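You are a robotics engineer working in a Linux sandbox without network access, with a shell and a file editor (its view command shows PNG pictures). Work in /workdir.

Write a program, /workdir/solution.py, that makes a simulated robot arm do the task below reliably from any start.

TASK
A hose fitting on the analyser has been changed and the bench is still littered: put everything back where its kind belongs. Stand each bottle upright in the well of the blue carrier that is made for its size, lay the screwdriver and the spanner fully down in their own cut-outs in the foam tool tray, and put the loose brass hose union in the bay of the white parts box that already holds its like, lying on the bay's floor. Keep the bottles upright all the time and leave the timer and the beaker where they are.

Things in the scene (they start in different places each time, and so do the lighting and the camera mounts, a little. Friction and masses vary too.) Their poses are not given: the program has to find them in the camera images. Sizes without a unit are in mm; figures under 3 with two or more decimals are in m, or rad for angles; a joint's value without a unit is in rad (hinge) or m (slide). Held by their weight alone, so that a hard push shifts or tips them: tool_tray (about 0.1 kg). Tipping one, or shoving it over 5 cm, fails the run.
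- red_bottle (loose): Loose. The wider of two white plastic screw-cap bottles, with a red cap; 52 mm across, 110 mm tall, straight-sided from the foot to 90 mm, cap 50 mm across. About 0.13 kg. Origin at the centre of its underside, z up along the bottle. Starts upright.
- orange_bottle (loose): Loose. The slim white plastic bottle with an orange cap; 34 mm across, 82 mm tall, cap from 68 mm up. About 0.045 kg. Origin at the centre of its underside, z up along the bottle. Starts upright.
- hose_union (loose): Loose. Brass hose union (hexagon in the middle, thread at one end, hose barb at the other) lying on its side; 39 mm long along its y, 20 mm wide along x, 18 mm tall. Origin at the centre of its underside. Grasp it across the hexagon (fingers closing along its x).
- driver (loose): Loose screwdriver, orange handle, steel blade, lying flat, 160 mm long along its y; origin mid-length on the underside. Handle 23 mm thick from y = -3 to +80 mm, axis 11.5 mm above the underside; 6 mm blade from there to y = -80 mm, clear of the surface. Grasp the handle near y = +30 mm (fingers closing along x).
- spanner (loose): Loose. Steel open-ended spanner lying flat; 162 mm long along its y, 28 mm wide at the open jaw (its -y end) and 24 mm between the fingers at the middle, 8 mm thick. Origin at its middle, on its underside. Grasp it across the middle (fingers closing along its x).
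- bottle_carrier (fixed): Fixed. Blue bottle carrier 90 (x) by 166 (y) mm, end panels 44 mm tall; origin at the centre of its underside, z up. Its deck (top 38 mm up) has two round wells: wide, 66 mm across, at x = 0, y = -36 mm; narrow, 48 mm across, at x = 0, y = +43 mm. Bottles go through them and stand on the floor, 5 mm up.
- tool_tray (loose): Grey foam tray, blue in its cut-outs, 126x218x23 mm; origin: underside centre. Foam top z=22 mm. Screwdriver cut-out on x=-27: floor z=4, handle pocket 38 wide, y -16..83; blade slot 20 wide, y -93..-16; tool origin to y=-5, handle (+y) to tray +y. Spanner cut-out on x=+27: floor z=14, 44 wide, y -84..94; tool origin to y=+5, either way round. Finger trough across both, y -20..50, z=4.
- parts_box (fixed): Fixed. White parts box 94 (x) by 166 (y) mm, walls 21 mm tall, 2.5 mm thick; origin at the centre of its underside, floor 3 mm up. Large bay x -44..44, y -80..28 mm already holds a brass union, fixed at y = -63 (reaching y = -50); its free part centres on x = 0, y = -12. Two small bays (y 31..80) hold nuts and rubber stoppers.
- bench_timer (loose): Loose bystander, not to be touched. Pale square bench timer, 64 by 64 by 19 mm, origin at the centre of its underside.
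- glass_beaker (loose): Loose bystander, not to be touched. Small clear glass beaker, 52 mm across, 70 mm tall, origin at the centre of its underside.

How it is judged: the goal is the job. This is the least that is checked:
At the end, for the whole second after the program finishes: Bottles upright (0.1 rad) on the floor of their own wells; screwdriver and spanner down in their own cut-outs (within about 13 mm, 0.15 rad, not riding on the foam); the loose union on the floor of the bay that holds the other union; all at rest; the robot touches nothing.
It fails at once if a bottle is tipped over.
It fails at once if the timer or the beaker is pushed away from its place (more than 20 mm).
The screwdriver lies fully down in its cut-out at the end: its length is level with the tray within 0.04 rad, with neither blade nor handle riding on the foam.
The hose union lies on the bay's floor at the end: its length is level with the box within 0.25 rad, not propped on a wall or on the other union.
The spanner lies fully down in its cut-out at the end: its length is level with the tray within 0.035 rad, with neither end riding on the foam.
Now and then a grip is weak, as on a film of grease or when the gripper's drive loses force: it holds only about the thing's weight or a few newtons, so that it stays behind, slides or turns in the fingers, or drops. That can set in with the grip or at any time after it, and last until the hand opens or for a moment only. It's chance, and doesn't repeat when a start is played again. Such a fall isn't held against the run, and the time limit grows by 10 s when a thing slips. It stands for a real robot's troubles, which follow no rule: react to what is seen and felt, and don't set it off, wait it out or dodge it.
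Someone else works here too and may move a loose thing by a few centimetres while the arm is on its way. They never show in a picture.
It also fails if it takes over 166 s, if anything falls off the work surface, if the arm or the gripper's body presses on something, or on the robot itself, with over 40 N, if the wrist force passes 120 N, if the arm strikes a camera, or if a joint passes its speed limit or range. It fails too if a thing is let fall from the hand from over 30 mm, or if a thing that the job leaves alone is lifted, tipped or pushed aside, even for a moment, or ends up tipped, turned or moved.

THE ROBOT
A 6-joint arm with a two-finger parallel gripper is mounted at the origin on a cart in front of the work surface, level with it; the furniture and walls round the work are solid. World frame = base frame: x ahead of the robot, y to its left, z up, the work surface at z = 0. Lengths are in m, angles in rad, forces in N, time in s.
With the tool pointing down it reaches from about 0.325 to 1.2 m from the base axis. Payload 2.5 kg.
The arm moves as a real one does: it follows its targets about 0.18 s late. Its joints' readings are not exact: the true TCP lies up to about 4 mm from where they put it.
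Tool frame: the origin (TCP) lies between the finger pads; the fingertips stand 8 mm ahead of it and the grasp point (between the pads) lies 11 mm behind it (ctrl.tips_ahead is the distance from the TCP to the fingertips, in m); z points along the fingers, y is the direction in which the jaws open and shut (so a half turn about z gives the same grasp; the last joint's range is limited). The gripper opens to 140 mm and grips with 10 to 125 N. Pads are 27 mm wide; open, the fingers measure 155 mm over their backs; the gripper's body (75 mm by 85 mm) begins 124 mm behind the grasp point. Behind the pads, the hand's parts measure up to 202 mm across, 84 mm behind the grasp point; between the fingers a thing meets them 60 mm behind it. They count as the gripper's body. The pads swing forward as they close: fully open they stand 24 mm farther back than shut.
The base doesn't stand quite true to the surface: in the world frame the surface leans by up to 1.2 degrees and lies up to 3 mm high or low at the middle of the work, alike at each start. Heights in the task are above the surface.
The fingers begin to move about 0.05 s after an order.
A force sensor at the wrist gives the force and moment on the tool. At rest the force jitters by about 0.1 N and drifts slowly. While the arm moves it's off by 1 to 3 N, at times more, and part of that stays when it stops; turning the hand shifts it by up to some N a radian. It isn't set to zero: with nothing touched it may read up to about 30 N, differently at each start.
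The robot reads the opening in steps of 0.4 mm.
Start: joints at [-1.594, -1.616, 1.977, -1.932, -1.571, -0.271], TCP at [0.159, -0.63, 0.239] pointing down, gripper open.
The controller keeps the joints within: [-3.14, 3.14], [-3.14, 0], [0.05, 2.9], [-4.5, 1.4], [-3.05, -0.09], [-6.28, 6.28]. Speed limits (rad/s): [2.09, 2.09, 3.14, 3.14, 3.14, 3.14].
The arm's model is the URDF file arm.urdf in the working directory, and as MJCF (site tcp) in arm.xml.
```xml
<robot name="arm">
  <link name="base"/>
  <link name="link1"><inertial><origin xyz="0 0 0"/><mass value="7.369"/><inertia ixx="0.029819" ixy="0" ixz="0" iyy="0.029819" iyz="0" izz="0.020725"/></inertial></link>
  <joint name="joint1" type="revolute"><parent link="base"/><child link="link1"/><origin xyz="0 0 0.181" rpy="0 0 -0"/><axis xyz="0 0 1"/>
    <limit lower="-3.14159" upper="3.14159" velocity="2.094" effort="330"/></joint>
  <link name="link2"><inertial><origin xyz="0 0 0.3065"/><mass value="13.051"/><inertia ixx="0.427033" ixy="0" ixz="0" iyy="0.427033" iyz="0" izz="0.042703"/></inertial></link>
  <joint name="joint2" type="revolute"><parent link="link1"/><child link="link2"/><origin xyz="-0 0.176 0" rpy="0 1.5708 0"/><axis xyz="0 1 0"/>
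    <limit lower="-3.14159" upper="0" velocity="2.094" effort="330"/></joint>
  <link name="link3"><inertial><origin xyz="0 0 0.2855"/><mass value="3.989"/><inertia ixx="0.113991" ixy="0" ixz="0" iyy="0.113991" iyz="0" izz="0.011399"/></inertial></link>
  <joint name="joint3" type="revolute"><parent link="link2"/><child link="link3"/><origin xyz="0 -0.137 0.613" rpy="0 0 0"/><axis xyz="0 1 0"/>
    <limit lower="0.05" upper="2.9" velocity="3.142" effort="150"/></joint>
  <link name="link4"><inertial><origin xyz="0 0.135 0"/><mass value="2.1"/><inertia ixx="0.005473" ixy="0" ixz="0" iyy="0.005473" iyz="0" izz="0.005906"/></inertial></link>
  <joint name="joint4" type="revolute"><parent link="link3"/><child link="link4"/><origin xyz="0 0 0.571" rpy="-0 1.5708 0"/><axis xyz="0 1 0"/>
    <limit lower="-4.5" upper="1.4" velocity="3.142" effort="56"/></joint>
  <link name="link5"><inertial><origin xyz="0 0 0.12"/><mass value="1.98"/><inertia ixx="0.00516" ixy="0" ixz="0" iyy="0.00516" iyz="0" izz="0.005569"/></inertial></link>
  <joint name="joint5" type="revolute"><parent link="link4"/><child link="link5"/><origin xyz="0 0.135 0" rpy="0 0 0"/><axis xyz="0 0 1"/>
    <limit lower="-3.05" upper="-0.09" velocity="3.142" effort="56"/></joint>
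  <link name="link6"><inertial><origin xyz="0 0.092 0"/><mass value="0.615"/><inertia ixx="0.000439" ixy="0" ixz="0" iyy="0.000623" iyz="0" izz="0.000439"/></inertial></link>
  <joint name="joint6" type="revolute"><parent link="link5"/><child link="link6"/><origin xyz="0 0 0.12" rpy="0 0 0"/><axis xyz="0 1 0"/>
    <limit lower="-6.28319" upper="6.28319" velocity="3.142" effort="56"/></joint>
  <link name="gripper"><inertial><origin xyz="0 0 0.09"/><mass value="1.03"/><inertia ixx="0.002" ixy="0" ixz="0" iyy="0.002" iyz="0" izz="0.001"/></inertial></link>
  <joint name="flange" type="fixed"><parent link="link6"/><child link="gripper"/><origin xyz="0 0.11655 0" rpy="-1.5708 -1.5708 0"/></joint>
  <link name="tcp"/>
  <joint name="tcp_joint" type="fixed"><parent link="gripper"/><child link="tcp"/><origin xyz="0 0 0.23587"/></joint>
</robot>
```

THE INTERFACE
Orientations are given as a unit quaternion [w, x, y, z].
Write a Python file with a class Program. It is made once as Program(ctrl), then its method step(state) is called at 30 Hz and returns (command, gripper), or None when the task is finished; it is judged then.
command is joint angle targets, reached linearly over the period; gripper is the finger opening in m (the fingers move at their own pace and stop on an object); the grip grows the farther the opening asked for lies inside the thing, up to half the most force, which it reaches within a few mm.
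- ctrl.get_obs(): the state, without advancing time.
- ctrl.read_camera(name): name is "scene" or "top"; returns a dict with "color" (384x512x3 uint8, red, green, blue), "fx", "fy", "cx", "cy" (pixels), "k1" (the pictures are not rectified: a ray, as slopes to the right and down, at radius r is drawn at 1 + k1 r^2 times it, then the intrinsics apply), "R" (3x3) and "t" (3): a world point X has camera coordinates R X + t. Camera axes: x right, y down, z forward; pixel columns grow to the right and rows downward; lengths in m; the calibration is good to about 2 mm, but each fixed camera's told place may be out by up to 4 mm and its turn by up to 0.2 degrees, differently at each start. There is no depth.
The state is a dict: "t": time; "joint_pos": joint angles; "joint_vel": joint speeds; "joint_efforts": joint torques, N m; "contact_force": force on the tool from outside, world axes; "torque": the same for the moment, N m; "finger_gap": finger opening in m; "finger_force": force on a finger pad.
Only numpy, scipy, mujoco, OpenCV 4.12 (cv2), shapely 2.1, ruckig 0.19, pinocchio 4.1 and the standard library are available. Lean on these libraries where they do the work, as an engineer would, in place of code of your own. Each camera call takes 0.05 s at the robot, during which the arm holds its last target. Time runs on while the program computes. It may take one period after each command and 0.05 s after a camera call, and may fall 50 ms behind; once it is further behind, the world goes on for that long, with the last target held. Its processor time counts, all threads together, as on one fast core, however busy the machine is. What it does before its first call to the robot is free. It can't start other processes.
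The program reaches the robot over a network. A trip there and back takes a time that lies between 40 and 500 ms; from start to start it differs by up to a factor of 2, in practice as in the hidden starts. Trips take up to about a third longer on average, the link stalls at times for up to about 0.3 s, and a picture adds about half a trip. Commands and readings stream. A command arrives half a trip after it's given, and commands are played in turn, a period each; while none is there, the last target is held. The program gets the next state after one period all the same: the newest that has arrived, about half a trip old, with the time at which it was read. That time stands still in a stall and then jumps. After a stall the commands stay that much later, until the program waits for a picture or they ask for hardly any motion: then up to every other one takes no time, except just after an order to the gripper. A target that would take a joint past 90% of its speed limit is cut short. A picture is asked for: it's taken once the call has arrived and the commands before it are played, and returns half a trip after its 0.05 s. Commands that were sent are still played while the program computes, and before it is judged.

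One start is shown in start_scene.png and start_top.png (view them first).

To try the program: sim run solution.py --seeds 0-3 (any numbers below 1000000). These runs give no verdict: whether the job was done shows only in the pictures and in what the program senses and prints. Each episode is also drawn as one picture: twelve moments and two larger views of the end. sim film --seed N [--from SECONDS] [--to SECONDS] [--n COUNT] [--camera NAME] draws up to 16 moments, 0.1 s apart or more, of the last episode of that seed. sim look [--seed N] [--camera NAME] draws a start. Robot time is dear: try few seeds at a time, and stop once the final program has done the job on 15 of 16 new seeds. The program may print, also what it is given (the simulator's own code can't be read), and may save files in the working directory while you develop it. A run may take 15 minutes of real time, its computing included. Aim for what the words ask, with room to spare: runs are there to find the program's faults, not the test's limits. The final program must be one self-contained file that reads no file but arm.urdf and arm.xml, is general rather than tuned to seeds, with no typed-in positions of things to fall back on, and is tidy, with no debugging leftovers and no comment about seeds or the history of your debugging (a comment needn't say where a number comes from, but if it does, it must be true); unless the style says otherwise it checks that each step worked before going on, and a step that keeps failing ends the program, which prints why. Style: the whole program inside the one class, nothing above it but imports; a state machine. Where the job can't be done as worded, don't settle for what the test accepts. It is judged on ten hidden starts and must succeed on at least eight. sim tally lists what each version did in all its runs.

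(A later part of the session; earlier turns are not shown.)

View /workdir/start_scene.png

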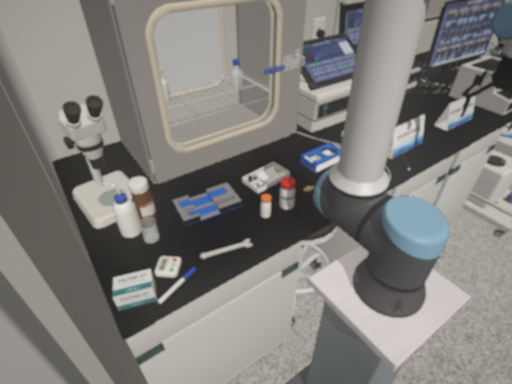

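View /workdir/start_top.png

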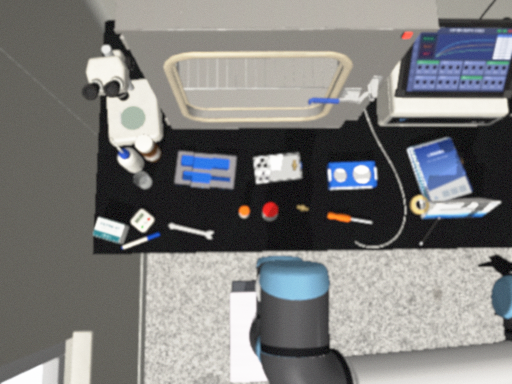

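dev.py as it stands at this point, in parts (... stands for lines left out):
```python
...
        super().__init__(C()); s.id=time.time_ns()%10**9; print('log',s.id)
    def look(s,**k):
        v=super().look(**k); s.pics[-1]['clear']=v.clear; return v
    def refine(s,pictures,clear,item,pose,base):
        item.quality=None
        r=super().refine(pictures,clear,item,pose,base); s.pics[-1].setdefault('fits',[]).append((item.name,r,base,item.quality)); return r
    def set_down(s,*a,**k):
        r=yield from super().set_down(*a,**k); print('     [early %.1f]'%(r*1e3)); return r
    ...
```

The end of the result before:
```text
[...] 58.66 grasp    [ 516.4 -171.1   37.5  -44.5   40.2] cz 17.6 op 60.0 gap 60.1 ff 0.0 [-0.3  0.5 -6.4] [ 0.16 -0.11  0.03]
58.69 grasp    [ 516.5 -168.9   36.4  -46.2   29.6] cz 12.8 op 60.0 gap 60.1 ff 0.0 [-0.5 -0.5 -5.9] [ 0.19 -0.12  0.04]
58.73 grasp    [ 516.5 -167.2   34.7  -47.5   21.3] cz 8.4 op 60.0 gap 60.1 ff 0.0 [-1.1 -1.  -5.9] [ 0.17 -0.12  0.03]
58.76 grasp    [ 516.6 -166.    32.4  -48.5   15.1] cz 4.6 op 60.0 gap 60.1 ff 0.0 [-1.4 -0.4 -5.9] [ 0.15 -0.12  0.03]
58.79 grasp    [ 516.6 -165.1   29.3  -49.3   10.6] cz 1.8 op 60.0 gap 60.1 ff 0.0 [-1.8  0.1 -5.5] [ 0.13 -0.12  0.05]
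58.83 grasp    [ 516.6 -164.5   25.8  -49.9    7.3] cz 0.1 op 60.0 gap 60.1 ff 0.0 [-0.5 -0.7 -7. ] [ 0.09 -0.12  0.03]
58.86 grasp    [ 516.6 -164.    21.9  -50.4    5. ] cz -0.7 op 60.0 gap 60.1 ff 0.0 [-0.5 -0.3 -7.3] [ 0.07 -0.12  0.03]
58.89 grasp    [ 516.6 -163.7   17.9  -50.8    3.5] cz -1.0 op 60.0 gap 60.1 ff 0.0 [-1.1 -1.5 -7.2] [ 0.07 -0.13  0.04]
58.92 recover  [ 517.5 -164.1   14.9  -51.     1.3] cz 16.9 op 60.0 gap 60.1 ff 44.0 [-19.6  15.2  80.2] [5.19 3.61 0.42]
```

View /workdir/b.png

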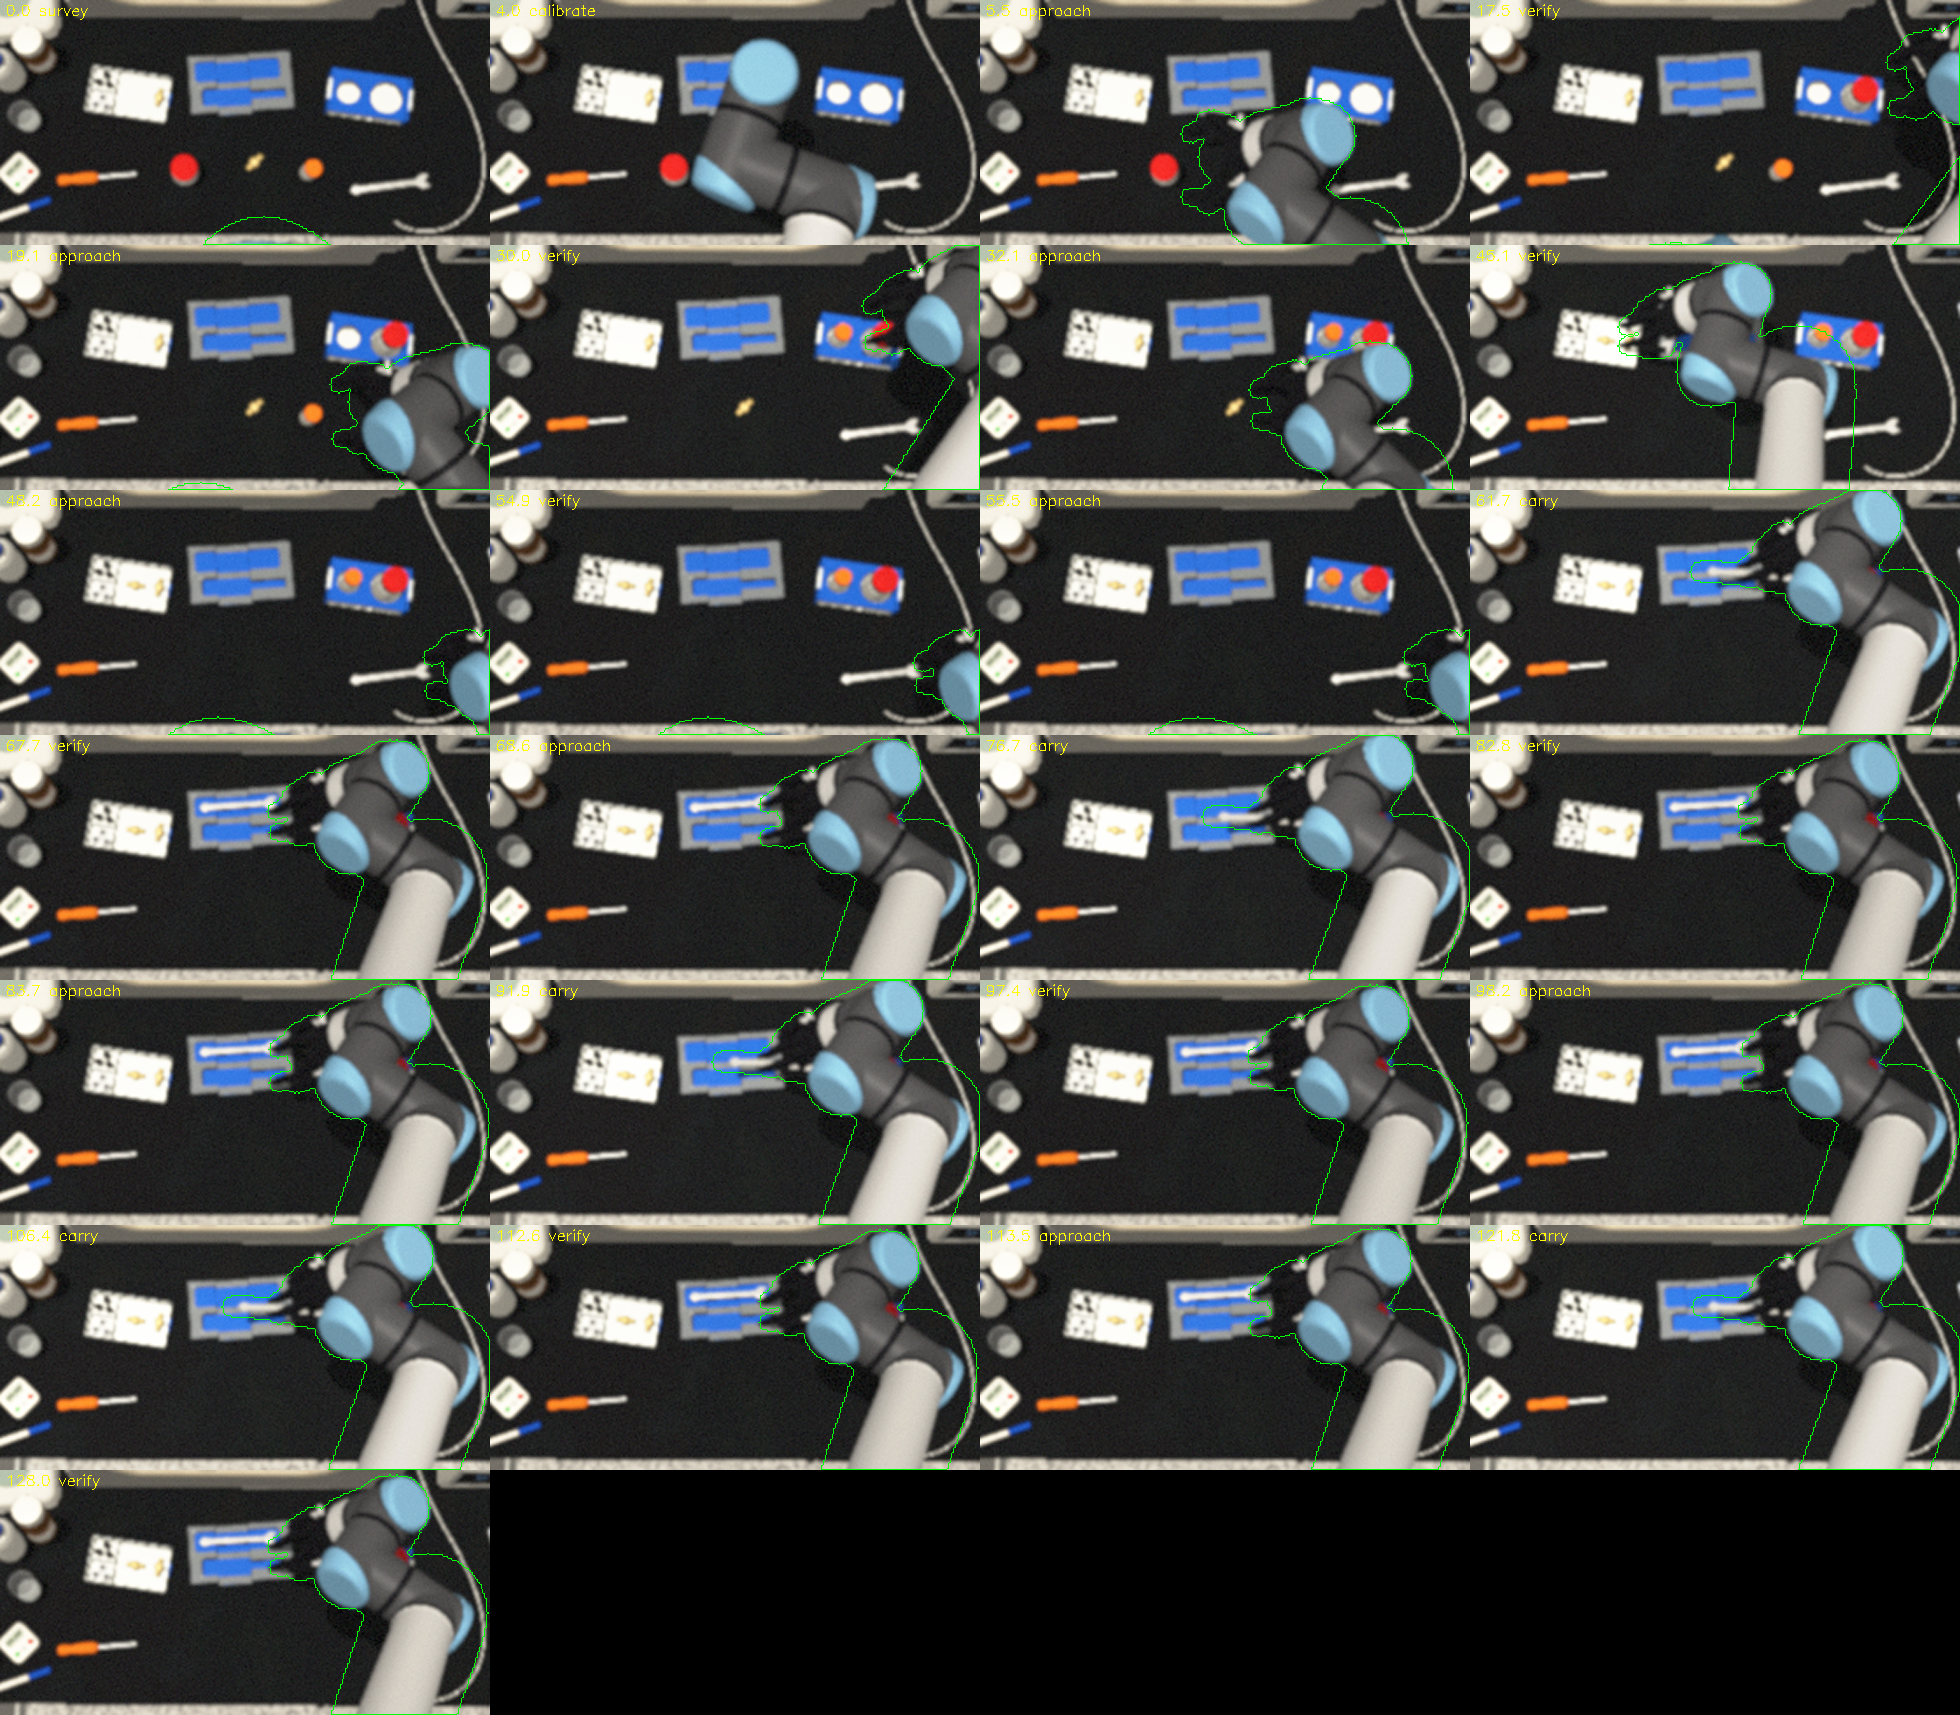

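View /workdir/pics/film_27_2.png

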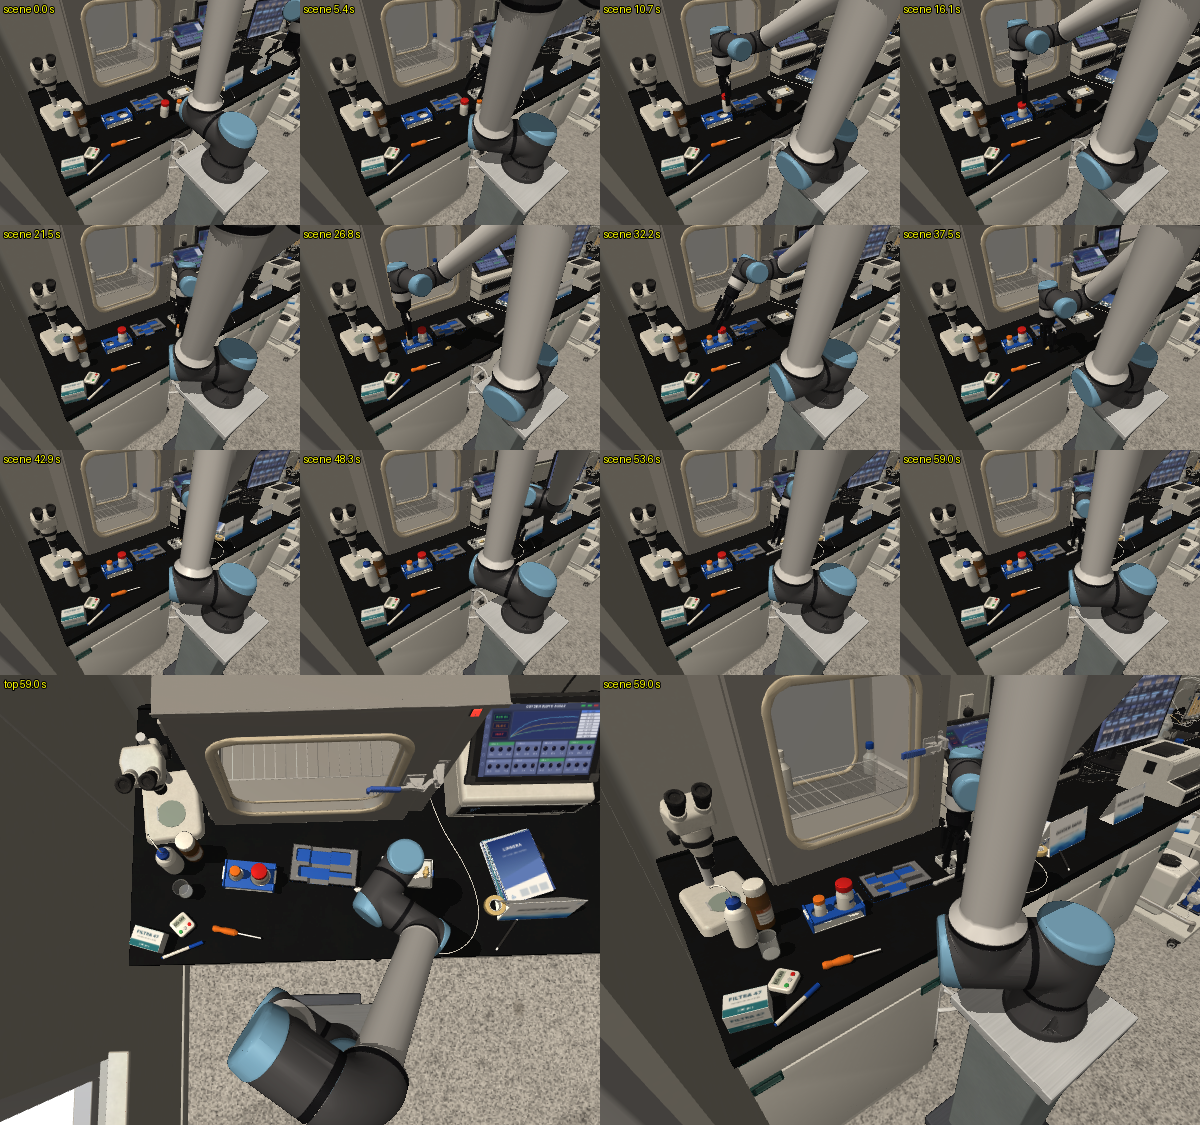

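```bash
cd /workdir; python3 - <<'E'
from ed import Ed
e=Ed()
e.rep("    TIME_LIMIT = 160.0\n","    LAST_INSPECTION = 158.0                 # later than this there is no time for a closing look\n")
e.rep("REST_AREA = (0.36, -0.31, 0.50, 0.31)   # where","REST_AREA = (0.37, -0.30, 0.50, 0.30)   # where")
e.between("    def choose","    def approach",'''    def choose(self):
        """Take up the next thing: tall ones first and near ones first, which keeps the routes free."""
        yield
        waiting = [thing for thing in self.things if not thing.done]
        if not waiting:
            return self.inspect if self.obs["t"] < self.LAST_INSPECTION else None
        self.thing = min(waiting, key=lambda thing: (self.containers.index(thing.container),
                                                     np.linalg.norm(thing.pose[:2] - self.home(thing)[:2])))
        return self.approach

''')
e.between("    def grasp(self)","    def lower",'''    def grasp(self):
        thing = self.thing
        hold = self.plan_hold(thing)
        if not thing.upright and hold.ground < hold.clutter and (thing.missed or not hold.possible):
            if not any(self.placed(c.outline, c.pose).contains(shapely.Point(hold.position)) for c in self.containers):
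                return self.drag
        if not hold.possible:
            raise self.Setback("there is no room for the fingers")
        self.opening, thing.missed = hold.opening, True
        above = max(thing.base + thing.height + 0.012, self.hand[2] - 0.02,
                    self.clear_height(shapely.Point(hold.position), hold.yaw, skip=thing))
        over = [*hold.position, above, hold.yaw, 0]
        if thing.upright:
            floor = thing.base
            yield from self.move(over, [*hold.position, floor + thing.tips_z, hold.yaw, 0], speed=0.2)
        else:
            floor = max(hold.ground, thing.base - 0.02)
            yield from self.reach_floor(over, floor, hold.clutter)
            yield from self.move(self.raised(thing.tips_z + self.finger_shortfall(self.opening)), bump=np.inf)
        yield from self.settle()
        gap = yield from self.close_on(hold.width)
        thing.missed = thing.seated = False
        self.grip = SimpleNamespace(gap=gap, at=hold.at, yaw=hold.yaw - thing.pose[2], taken_at=hold.position,
                                    tips_z=self.hand[2] - floor, slack=max(thing.base - floor, 0), trusted=True)
        fits_trough = thing.container is not self.tray or hold.at == thing.holds[0][0]
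        return self.carry if fits_trough else self.put_back

    def drag(self):
        """Pull a thing that lies too close to something into the open, with the fingertips on top of it."""
        thing = self.thing
        thing.missed, self.opening = False, 0.0
        self.count_setback("it lies too close to something, pulling it clear")
        others = shapely.union_all([shape for shape, _ in self.obstacles(thing)])
        outline = self.placed(thing.outline, thing.pose)
        pulls = [0.04 * np.array([np.cos(a), np.sin(a)]) for a in np.arange(0, 2 * np.pi, np.pi / 8)]
        pull = max(pulls, key=lambda p: affinity.translate(outline, *p).distance(others))
        position = self.to_bench(thing.pose, thing.holds[0][0]) + 0.05 * pull
        yield from self.travel(position, self.wrap(thing.pose[2], np.pi))
        yield from self.settle()
        if (yield from self.feel_down(0.003, lead=0.0015, force=4.0)):
            yield from self.settle()
            yield from self.feel_down(0.003, force=4.0)
            yield from self.move(self.raised(-0.0003), bump=np.inf)
            yield from self.move(self.hand + [*pull, 0, 0, 0], speed=0.05, bump=50.0)
        yield from self.move(self.raised(0.03), bump=np.inf)
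        return self.verify

    def carry(self):
        """Take the thing over its place. The tray is loose, so it is looked at again from in front."""
        thing, lift = self.thing, 0.0
        if thing.container is self.tray:
            position, yaw = self.hand_over(self.home(thing))
            yield from self.travel(np.array([max(self.tray.pose[0] - 0.18, self.REST_AREA[0]), position[1]]), yaw)
            yield from self.settle(0.004)
            if not self.track_tray(self.look()):
                raise self.Setback("cannot see the tool tray")
            lift = 0.02   # clears the tray even if the tool has turned in the fingers as far as the bench let it
        yield from self.travel(*self.hand_over(self.home(thing)), extra=lift)
        return self.lower

''')
e.rep('''            yield from self.move(self.raised(0.02), bump=np.inf)
''','''            self.grip.tips_z += early
            self.grip.slack += early
            yield from self.move(self.raised(0.02), bump=np.inf)
''')
e.rep("thing.pose, thing.base, thing.seated = self.home(thing), thing.floor, True","thing.pose, thing.base, thing.seated = self.held_pose(self.hand[:2]), thing.floor, True")
e.rep("extra=0.0 if thing.upright else 0.04)","extra=0.0 if thing.upright else 0.02)")
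e.rep("        if np.linalg.norm(spot - self.hand[:2]) > 0.002 or self.hand[4] > 0.01:","        if np.linalg.norm(spot - self.hand[:2]) > 0.002:")
e.rep('''        if thing.container is self.tray:
            self.locate_tray(view)
        self.locate(view, thing, within=0.08)
        if thing.done:''','''        self.track_tray(view)
        self.locate(view, thing, within=0.08)
        if thing.done:''')
e.rep("        self.locate_tray(view)\n        for thing in","        if not self.track_tray(view):\n            raise self.Setback(\"cannot see the tool tray\")\n        for thing in")
e.rep('''    def close_on(self, thing):
        """Close the fingers, check that they hold the thing, and return the gap."""
        shut = max(thing.width - 0.012, 0.0)''','''    def reach_floor(self, over, floor, clutter):
        """Bring the open fingertips down to `floor`, or to what they touch first below `clutter`.

        Touching the bare bench also tells the true height of the hand.
        """
        shortfall = self.finger_shortfall(self.opening)
        margin = 0.002 if self.height_known else 0.006
        start = max(floor, clutter) - shortfall + margin
        yield from self.move(over, [*over[:2], start, *over[3:]], speed=0.2)
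        yield from self.settle()
        if clutter > floor and (yield from self.feel_down(floor - shortfall + margin, lead=0.0015, force=4.0)):
            return
        touched = yield from self.feel_down(floor - shortfall - (0.007 if floor == 0 else 0))
        if floor == 0 and not touched:
            raise self.Setback("the fingertips did not meet the bench")
        if floor == 0 and clutter == 0:
            self.hand_error[2] -= self.hand[2] + shortfall
            self.hand[2] = -shortfall
            self.height_known = True

    def close_on(self, width):
        """Close the fingers, check that they firmly hold something that wide, and return the gap."""
        shut = max(width - 0.012, 0.0)''')
e.rep("self.opening > thing.width + 0.025","self.opening > width + 0.025")
e.rep("gap - thing.width < 0.004","gap - width < 0.004")
e.rep('''        if force < self.FIRM_GRIP:
''','''        if force < self.FIRM_GRIP:
            self.thing.missed = False
''')
e.rep("self.opening = max(self.opening, thing.width + thing.release_by)","self.opening = max(self.opening, self.held_width + thing.release_by)")
e.rep("        self.opening, thing.missed = hold.opening, True\n","        self.opening, self.held_width, thing.missed = hold.opening, hold.width, True\n")
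e.rep("        self.grip = None                    # how","        self.held_width = 0.0               # its width between the fingers\n        self.grip = None                    # how")
e.rep('''            if self.obs["contact_force"][2] - unloaded > force:
                self.aim(self.at_height(z + self.EASE_OFF))
''','''            if self.obs["contact_force"][2] - unloaded > force:
                self.aim(self.at_height(z + self.EASE_OFF))
                self.hand[2] = z
''') if 0 else None
e.rep('''            self.hand_error[2] -= self.hand[2] + shortfall
            self.hand[2] = -shortfall
''','''            self.hand_error[2] -= self.hand[2] + shortfall - self.EASE_OFF
            self.hand[2] = self.EASE_OFF - shortfall
''')
e.rep("tips_z=0.0015,","tips_z=0.001,")
e.rep("self.raised(-0.0003)","self.raised(-self.EASE_OFF - 0.0003)")
e.rep('''        yaw = self.hand_over(self.home(self.thing))[1] if self.grip else 0.0
''','')
e.rep("yield from self.travel(spot, yaw, tilt)","yield from self.travel(spot, 0.0, tilt)")
e.between("    def hand_over","    def travel",'''    def hand_over(self, pose):
        """Position and yaw of the hand that bring the held thing to `pose`."""
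        yaw = pose[2] + (self.grip.yaw if self.thing.container is self.tray else 0.0)
        return self.to_bench(pose, self.grip.at), self.wrap(yaw, self.thing.symmetry)

    def held_pose(self, position):
        """Pose of the held thing if the hand, turned as it is, were at `position`."""
        yaw = self.hand[3] - self.grip.yaw
        return np.array([*self.to_bench([*position, yaw], -np.array(self.grip.at)), yaw])

    def hand_outline(self, gap, pose):
        """Outlines of the fingers and of the knuckles, each with its height over the fingertips."""
        return [(self.placed(shapely.box(-gap / 2 - wider, -half, gap / 2 + wider, half), pose), z)
                for wider, half, z in ((0.01, 0.0135, 0.0), (0.04, 0.02, 0.06))]

    def obstacles(self, skip=None):
        """Outline and top of every item."""
        return [(self.placed(item.outline, item.pose), item.base + item.height)
                for item in self.containers + self.things if item is not skip]

    def relief(self, skip):
        """Like `obstacles`, but with the containers' floors and walls told apart."""
        return ([(self.placed(shape, c.pose), top) for c in self.containers for shape, top in c.relief]
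                + self.obstacles(skip)[len(self.containers):])

    def plan_hold(self, thing):
        """The way of grasping that lets the fingers go lowest; the first listed if it makes no difference.

        ground: the highest thing under the fingers; clutter: the highest that they might yet touch.
        """
        relief, plans = self.relief(thing), []

        def highest(outline, margin):
            return max([0.0] + [top - z for shape, z in outline for other, top in relief
                                if shape.distance(other) < margin])

        needed = thing.base + (thing.tips_z - 0.003 if thing.upright else 0.35 * thing.height)
        for at, turn, width in thing.holds:
            position = self.to_bench(thing.pose, at)
            yaw = self.wrap((thing.container if thing.upright else thing).pose[2] + turn, np.pi)
            for opening in (max(thing.opening, width + 0.02), width + thing.release_by):
                outline = self.hand_outline(opening, [*position, yaw])
                ground = highest(outline, 0.002)
                clutter = max(highest(outline, 0.01), thing.base + thing.height if thing.base else 0.0)
                plans.append(SimpleNamespace(at=at, position=position, yaw=yaw, width=width, opening=opening,
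                                             ground=ground, clutter=clutter, possible=ground <= needed))
        return min(plans, key=lambda plan: max(plan.ground, needed if thing.upright else 0.0))

    def free_spot(self):
        """The nearest position of the hand at which the held thing can be put on the bench."""
        taken = shapely.union_all([shape for shape, _ in self.obstacles(self.thing)])
        needed = (self.placed(self.thing.outline, self.held_pose((0, 0)))
                  | self.hand_outline(self.thing.opening, (0, 0, self.hand[3]))[0][0])
        x0, y0, x1, y1 = self.REST_AREA
        spots = list(np.mgrid[x0:x1:0.01, y0:y1:0.01].reshape(2, -1).T)
        here = self.hand[:2].copy()
        spots.append(here if np.linalg.norm(self.grip.taken_at - here) < 0.02 else np.clip(here, (x0, y0), (x1, y1)))
        spots.sort(key=lambda spot: np.linalg.norm(spot - here))
        return next((s for s in spots if affinity.translate(needed, *s).distance(taken) > 0.012), self.grip.taken_at)

    def clear_height(self, path, yaw, tilt=0.0, skip=None):
        """Fingertip height at which the hand and what it holds clear everything along `path`."""
        gap = self.grip.gap if self.grip else max(self.opening, self.obs["finger_gap"])
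        fingers, (knuckles, z) = self.hand_outline(gap, (0, 0, yaw))
        lean = 0.11 * np.sin(tilt)
        parts = [fingers, (knuckles.buffer(0.01) | affinity.translate(knuckles, 0, -lean), z - lean / 2)]
        if self.grip:
            skip = self.thing
            load = affinity.translate(skip.outline, *-np.array(self.grip.at))
            parts.append((self.placed(load, [0, 0, yaw - self.grip.yaw]), -self.grip.tips_z))
        points = shapely.get_coordinates(path)
        height = 0.03 - min(z for _, z in parts)
        for shape, z in parts:
            copies = [affinity.translate(shape, *point) for point in points]
            swept = shapely.union_all([(a | b).convex_hull for a, b in zip(copies, copies[1:] or copies)])
            height = max([height] + [top + 0.018 - z for other, top in self.obstacles(skip)
                                     if swept.distance(other) < 0.015])
        return height

''')
e.rep('''        """Move to over `goal`. A held thing goes by a low route that avoids the containers."""''','''        """Move to over `goal`. A held thing goes by a low route, over the bare bench where it can."""''')
e.rep('''        others = [self.placed(c.outline, c.pose).buffer(0.02) for c in self.containers if c is not self.thing.container]
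''','''        others = shapely.union_all([shape for shape, _ in self.obstacles(self.thing)]).buffer(0.035)
''')
e.rep("3 * sum(path.intersection(o).length for o in others)","3 * path.intersection(others).length")
e.rep("routes.append([start, (start[0], goal[1]), goal])","routes += [[start, (start[0], goal[1]), goal], [start, (goal[0], start[1]), goal]]")
e.rep("np.arange(0.36, 0.53, 0.02)]","np.arange(0.36, 0.51, 0.02)]")
e.rep("return max(self.clear_height(path, a, max(tilt, self.hand[4])) for a in yaws)","return max(self.clear_height(path, a, max(tilt, self.hand[4])) for a in yaws)")
e.rep('''        if self.hand[2] > z:
            waypoints = waypoints[1:]
''','''        if self.hand[2] > z:
            waypoints = waypoints[1:]
''')
e.rep("blue=ramp(b - r, 0.04, 0.35)","blue=ramp(b - r, 0.03, 0.25)")
e.rep("solid=ramp(np.maximum(r, b), 0.05, 0.15)","solid=ramp(np.maximum(r, b), 0.04, 0.10)")
e.rep("(tcp, (-0.1, 0, 0), (0.1, 0, 0), 0.018)","(tcp, (-0.11, 0, 0), (0.11, 0, 0), 0.018)")
e.between("    def steel(self","    def rest_height",'''    def current_backdrop(self):
        """The backdrop with the tray redrawn where it now stands."""
        tray, backdrop = self.tray, self.backdrop.copy()
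        backdrop[self.silhouette(self.placed(tray.outline, tray.first_pose).buffer(0.008), 0, tray.height)] = 0
        pixels = self.cover(tray)
        before = self.to_bench(tray.first_pose, self.to_local(tray.pose, self.ground(0.015, pixels)))
        source = self.project(np.c_[before, np.full(len(before), 0.015)])
        backdrop[pixels] = map_coordinates(self.backdrop, source.T[::-1], order=1)
        return backdrop

    def layer(self, view, item, feature):
        """The picture of one feature for finding an item, and the pixels of it that may be used."""
        if feature == "steel":
            backdrop = np.zeros_like(view.white) if self.backdrop is None else self.current_backdrop()
            return np.clip((view.white - backdrop - 0.04) / 0.25, 0, 1), view.clear & (backdrop < 0.7)
        clear = view.clear
        if feature == "brass" and item is not self.box:
            clear = clear & ~self.silhouette(self.placed(self.fixed_union.buffer(0.005), self.box.pose), 0.005, 0.018)
        if feature == "blue" and self.backdrop is not None:
            for thing in self.things:
                clear = clear & ~self.cover(thing)
        return view.features[feature], clear

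    def find(self, view, item, base=0.0, within=None, max_turn=np.pi):
        """The item's pose, searched for `within` of its last one or everywhere; None if not seen."""
        layers = {feature: self.layer(view, item, feature) for feature in item.patches}
        area, yaws = self.WORK_AREA, self.wrap(2 * np.pi * np.arange(item.turns) / item.turns)
        turns = np.arange(item.turns)
        if within:
            area = shapely.Point(item.pose[:2]).buffer(within + item.reach + 0.02).bounds
            turns = turns[np.abs(self.wrap(yaws - item.pose[2])) <= max_turn]
        x, y = np.mgrid[area[0]:area[2]:self.CELL, area[1]:area[3]:self.CELL]
        scores = 0
        for feature, (picture, clear) in layers.items():
            pixels = self.project(np.dstack([x, y, np.full_like(x, base + item.patches[feature][0][1])]))
            plan = cv2.remap(picture * clear, pixels.astype(np.float32), None, cv2.INTER_LINEAR)
            scores = scores + np.array([cv2.filter2D(plan, -1, item.kernels[feature][turn],
                                                     borderType=cv2.BORDER_CONSTANT) for turn in turns])
        best, row, column = np.unravel_index(scores.argmax(), scores.shape)
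        return self.refine(layers, item, np.array([x[row, column], y[row, column], yaws[turns[best]]]), base)

    def refine(self, layers, item, pose, base):
        """Fit the item's blurred patches to the pixels around `pose`; None if they match poorly.

        Besides the pose, the fit has the features' strength and, for each, how far it blooms.
        """
        column, row = self.project(np.array([*pose[:2], base])).astype(int)
        window = np.s_[max(row - 55, 0):row + 55, max(column - 55, 0):column + 55]
        values, samples, wanted = [], [], 0
        for feature, (picture, clear) in layers.items():
            points = self.ground(base + item.patches[feature][0][1], window)
            near = shapely.contains_xy(self.placed(item.surroundings[feature], pose), *points.transpose(2, 0, 1))
            used = near & clear[window]
            wanted += near.sum()
            values.append(picture[window][used])
            samples.append([(blurred, self.ground(base + z, window)[used]) for blurred, z in item.maps[feature]])
        values = np.concatenate(values)
        if len(values) <= 0.35 * wanted or values.std() < 0.05:
            return None

        def misfit(p):
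            drawn = [bloom * sum(map_coordinates(blurred, (self.to_local(p, points) * 1e3 + len(blurred) // 2).T, order=1)
                                 for blurred, points in patches) for bloom, patches in zip(p[4:], samples)]
            return values - p[3] * np.minimum(np.concatenate(drawn), 1)

        steps = np.array([3e-4, 3e-4, 4e-3, 0.01] + [0.05] * len(samples))

        def slopes(p):
            return np.array([misfit(p + step) - misfit(p - step) for step in np.diag(steps)]).T / (2 * steps)

        fit = least_squares(misfit, [*pose, 1.0] + [1.5] * len(samples), slopes, x_scale=steps, max_nfev=12, ftol=1e-3)
        explained = 1 - np.mean(fit.fun ** 2) / values.var()
        item.quality = (explained, fit.x[3], len(values) / wanted, *fit.x[4:])
        strong = np.percentile(values, 95) > 0.3
        return fit.x[:3] if explained > item.min_match and strong else None

    def track_tray(self, view):
        """Update the tray's pose; return whether it could be seen."""
        pose = self.find(view, self.tray, within=0.06, max_turn=0.6)
        if pose is None:
            return False
        shift = np.linalg.norm(pose[:2] - self.tray.pose[:2])
        if shift > 0.004:
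            self.report(f"the tool tray has moved by {shift * 1e3:.0f} mm")
        self.tray.pose = pose
        return True

    def locate(self, view, thing, within=None):
        """Update a thing's pose, the height it rests at, and whether it is in its place.

        The camera gives no depth, so the thing is taken to rest on the lowest level at which
        it would not stick in a container.
        """
        thing.done = False
        seen = self.find(view, thing, 0.0, within)
        if seen is None:
            raise self.Setback(f"cannot see the {thing.name}" + (" standing upright" if thing.upright else ""))
        depth = self.eye[2] - next(iter(thing.patches.values()))[0][1]
        relief = [(self.placed(shape, c.pose), top) for c in self.containers for shape, top in c.relief]
        for base in sorted({0.0, *(top for _, top in relief)}):
            pose = seen + [*(self.eye[:2] - seen[:2]) * base / depth, 0]
            core = self.placed(thing.outline.buffer(-0.0025), pose)
            if not any(top > base and shape.intersects(core) for shape, top in relief):
                break
        thing.pose, thing.base = pose, base
        in_room = self.placed(thing.room, thing.container.pose).contains(self.placed(thing.outline, pose))
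        thing.done = in_room and base == thing.floor and (thing.seated or not thing.upright)

''')
e.between("    def rest_height","    def describe_fit","")
e.rep('''        self.carrier = self.model("bottle carrier", carrier, 0.044, 36, dict(blue=[(deck, 0.038)]))
        self.box = self.model("parts box", box, 0.021, 36,
                              dict(pale=[(box, 0.015)], brass=[(self.fixed_union, 0.012)]))''','''        self.carrier = self.model("bottle carrier", carrier, 0.044, 36, dict(blue=[(deck, 0.038)]), relief=[
            (carrier, 0.005), (deck, 0.038), (carrier - rect(-45, -78, 45, 78), 0.044)])
        self.box = self.model(
            "parts box", box, 0.021, 36, dict(pale=[(box, 0.015)], brass=[(self.fixed_union, 0.012)]),
            relief=[(box, 0.003), (box - rect(-44, -80, 44, 28) | self.fixed_union, 0.021)])''')
e.rep('''            solid=[(tray - trough, 0.022), (trough, 0.004)]))''','''            solid=[(tray - trough, 0.022), (trough, 0.004)]), relief=[
            (tray, 0.004), (spanner_cut - trough, 0.014), (tray - trough - driver_cut - spanner_cut, 0.022)])''')
e.between("        # room: where","    def model(",'''        # room: where the outline must be seen to lie; tips_z: fingertips over the underside when held;
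        # holds: ways to grasp, best first, as (point, turn of the jaws, width between them).
        bottle = dict(upright=True, container=self.carrier, floor=0.005, symmetry=np.pi, release_by=0.03,
                      carry_speed=0.2, min_match=0.8)
        lying = dict(upright=False, tips_z=0.001, opening=0.06, release_by=0.014, carry_speed=0.3)
        turns = (0, 0.4, -0.4, 0.8, -0.8, 1.2, -1.2, 1.57)
        self.things = [
            self.model("red bottle", disc(0, 0, 52), 0.110, 1, dict(red=[(disc(0, 0, 50), 0.102)]), **bottle,
                       home_at=(0, -0.036), room=wide_well.buffer(0.0025), opening=0.11, tips_z=0.05,
                       holds=[((0, 0), turn, 0.052) for turn in turns]),
            self.model("orange bottle", disc(0, 0, 34), 0.082, 1, dict(orange=[(disc(0, 0, 35), 0.076)]), **bottle,
                       home_at=(0, 0.043), room=narrow_well.buffer(0.0025), opening=0.095, tips_z=0.043,
                       holds=[((0, 0), turn, 0.034) for turn in turns]),
            self.model("hose union", union, 0.018, 24, dict(brass=[(union, 0.009)]), **lying, min_match=0.4,
                       container=self.box, home_at=(0, -0.012), floor=0.003, room=rect(-44, -51, 44, 28),
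                       symmetry=np.pi, holds=[((0, y), 0, 0.019) for y in (0, 0.008, -0.008)] + [((0, 0), 1.57, 0.039)]),
            self.model("spanner", spanner.convex_hull, 0.008, 72, dict(steel=[(spanner, 0.006)]), **lying,
                       container=self.tray, home_at=(0.027, 0.005), floor=0.014, room=spanner_cut.buffer(-0.001),
                       symmetry=np.pi, holds=[((0, y), 0, 0.024) for y in (0, 0.02, -0.02, 0.04, -0.04)]),
            self.model("screwdriver", handle | blade, 0.023, 60,
                       dict(orange=[(handle, 0.0115)], steel=[(blade, 0.0115)]), **lying,
                       container=self.tray, home_at=(-0.027, -0.005), floor=0.004, room=driver_cut.buffer(-0.001),
                       symmetry=2 * np.pi, holds=[((0, y), 0, 0.023) for y in (0.03, 0.01, 0.05, 0.07)])]

''')
e.rep("setbacks=0, maps={},","missed=False, setbacks=0, turns=turns, maps={},")
e.rep("min_match=0.6, **handling","min_match=0.55, **handling")
e.save()
e=Ed('dev.py'); e.rep("def refine(s,pictures,clear,item,pose,base)","def refine(s,layers,item,pose,base)"); e.rep("refine(pictures,clear,item","refine(layers,item"); e.save()
E
cat > replay.py <<'E'
# offline: survey on all saved start pictures
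import pickle,glob,numpy as np,solution,time
np.set_printoptions(suppress=True,linewidth=220,precision=4)
cams=[pickle.load(open(f,'rb'))['top'][0] for f in sorted(glob.glob('cap/*'))]
class C:
    tips_ahead=.008
    def get_obs(s): return dict(t=0,joint_pos=np.array([-1.594,-1.616,1.977,-1.932,-1.571,-0.271]),finger_gap=.14,contact_force=np.zeros(3),finger_force=0)
    def read_camera(s,n): return s.cam
for cam in cams:
    c=C(); c.cam=cam; p=solution.Program(c); p.step(c.get_obs()); t=time.time(); p.step(c.get_obs()); print(round(time.time()-t,2),p.task.__name__)
    for i in p.containers+p.things: print('  ',i.name,i.pose,np.round(i.quality,2), end='')
    print()
E
python3 replay.py
```

```text
0.96 calibrate
   bottle carrier [0.5851 0.0019 0.132 ] [0.92 1.   1.   1.8 ]   parts box [0.5717 0.2929 0.0164] [0.87 0.95 1.   1.58 1.64]   tool tray [ 0.5724 -0.282  -0.0317] [0.92 1.   1.   1.25 1.13]   red bottle [ 0.4336 -0.0045 -0.1407] [1.   1.   1.   2.43]   orange bottle [0.4364 0.1207 0.1889] [1.   1.   1.   1.96]   hose union [ 0.42   -0.1204  1.5955] [0.97 1.   1.   1.31]   spanner [0.3842 0.2819 0.1668] [0.98 1.   1.   1.72]   screwdriver [ 0.3828 -0.2937  0.2816] [0.97 1.   1.   1.18 2.15]
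0.94 calibrate
   bottle carrier [ 0.5711  0.2555 -0.1224] [0.92 1.   1.   1.83]   parts box [ 0.571  -0.2559 -0.0955] [0.88 0.96 1.   1.58 1.18]   tool tray [ 0.6012  0.012  -0.1332] [0.93 1.   1.   1.2  1.11]   red bottle [ 0.4433 -0.0023 -0.1976] [1.   1.   1.   2.41]   orange bottle [ 0.433  -0.1087 -0.717 ] [0.99 1.   1.   1.83]   hose union [0.4391 0.1237 0.0574] [0.97 1.   1.   1.18]   spanner [ 0.3766 -0.2598  0.2069] [0.97 1.   1.   1.7 ]   screwdriver [ 0.3879  0.3028 -0.2381] [0.97 1.   1.   1.06 2.29]
0.94 calibrate
   bottle carrier [ 0.5819 -0.0066  0.0224] [0.9  1.   1.   1.63]   parts box [0.5613 0.2467 0.0199] [0.92 0.99 1.   1.86 0.96]   tool tray [ 0.5821 -0.2874 -0.1001] [0.95 1.   1.   1.4  1.48]   red bottle [0.4335 0.1341 0.1475] [1.   1.   1.   2.47]   orange bottle [ 0.4433 -0.1368 -0.2349] [1.   1.   1.   1.88]   hose union [0.4413 0.0041 1.4384] [0.97 1.   1.   1.27]   spanner [0.3834 0.2979 0.2603] [0.98 1.   1.   2.56]   screwdriver [ 0.3803 -0.3048  0.1257] [0.97 1.   1.   1.13 2.86]
0.93 calibrate
   bottle carrier [ 0.5772 -0.2425 -0.1488] [0.91 1.   1.   1.87]   parts box [ 0.582   0.253  -0.1486] [0.92 0.97 1.   2.41 1.06]   tool tray [0.6064 0.0202 0.0665] [0.94 1.   1.   1.45 1.05]   red bottle [0.4165 0.1358 0.039 ] [1.   1.   1.   2.51]   orange bottle [ 0.42   -0.1179 -0.1908] [1.   1.   1.   1.85]   hose union [ 0.4409 -0.0074  0.7744] [0.97 1.   1.   1.32]   spanner [ 0.3944 -0.2861  0.1309] [0.96 1.   1.   1.82]   screwdriver [0.4081 0.3151 0.0858] [0.97 1.   1.   1.12 2.47]
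0.94 calibrate
   bottle carrier [ 0.5828  0.2648 -0.1298] [0.93 1.   1.   2.71]   parts box [ 0.5783 -0.2606 -0.0129] [0.92 0.99 1.   1.54 0.85]   tool tray [ 0.5915 -0.0057 -0.099 ] [0.94 1.   1.   1.96 1.27]   red bottle [0.4313 0.1456 0.2044] [1.   1.   1.   2.68]   orange bottle [ 0.4379 -0.1178  0.0117] [0.99 1.   1.   1.51]   hose union [ 0.4444 -0.0115  0.5008] [0.98 1.   1.   1.59]   spanner [0.3807 0.3117 0.046 ] [0.98 1.   1.   2.75]   screwdriver [ 0.3796 -0.2711 -0.1707] [0.97 1.   1.   1.26 2.56]
0.95 calibrate
   bottle carrier [ 0.5584 -0.2393 -0.0681] [0.92 1.   1.   2.7 ]   parts box [ 0.579  -0.0056 -0.0817] [0.93 0.99 1.   1.8  0.8 ]   tool tray [ 0.5823  0.2791 -0.1378] [0.94 1.   1.   1.47 1.39]   red bottle [0.4359 0.0103 0.2603] [1.   1.   1.   2.78]   orange bottle [ 0.4213 -0.1107  0.2338] [1.   1.   1.   1.46]   hose union [0.4425 0.1413 0.9253] [0.97 1.   1.   1.51]   spanner [ 0.373   0.3073 -0.0412] [0.97 1.   1.   2.51]   screwdriver [ 0.3911 -0.304  -0.2918] [0.97 1.   1.   1.21 2.57]
0.93 calibrate
   bottle carrier [ 0.5822 -0.2851 -0.0382] [0.93 1.   1.   2.82]   parts box [0.6106 0.0055 0.109 ] [0.93 0.98 1.   1.64 0.92]   tool tray [ 0.5765  0.2555 -0.0476] [0.93 1.   1.   2.27 1.79]   red bottle [ 0.4242 -0.1244  0.2407] [1.   1.   1.   2.44]   orange bottle [ 0.4398  0.135  -0.1472] [1.   1.   1.   1.29]   hose union [ 0.449  -0.0038  0.6038] [0.97 1.   1.   1.27]   spanner [ 0.4004  0.2688 -0.0247] [0.97 1.   1.   2.56]   screwdriver [ 0.3799 -0.2867  0.0531] [0.96 1.   1.   1.1  2.13]
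0.96 calibrate
   bottle carrier [ 0.586  -0.2647 -0.084 ] [0.92 1.   1.   2.53]   parts box [ 0.5801  0.2859 -0.0575] [0.91 0.98 1.   2.03 0.88]   tool tray [0.5909 0.0199 0.0979] [0.94 1.   1.   1.92 1.21]   red bottle [ 0.4194 -0.1199 -0.0284] [1.   1.   1.   2.59]   orange bottle [ 0.4295  0.1254 -0.0492] [0.99 1.   1.   1.69]   hose union [0.4489 0.006  2.5377] [0.97 1.   1.   1.28]   spanner [ 0.3851  0.31   -0.1814] [0.97 1.   1.   2.36]   screwdriver [ 0.3878 -0.2921  0.0074] [0.96 1.   1.   1.11 2.39]
```

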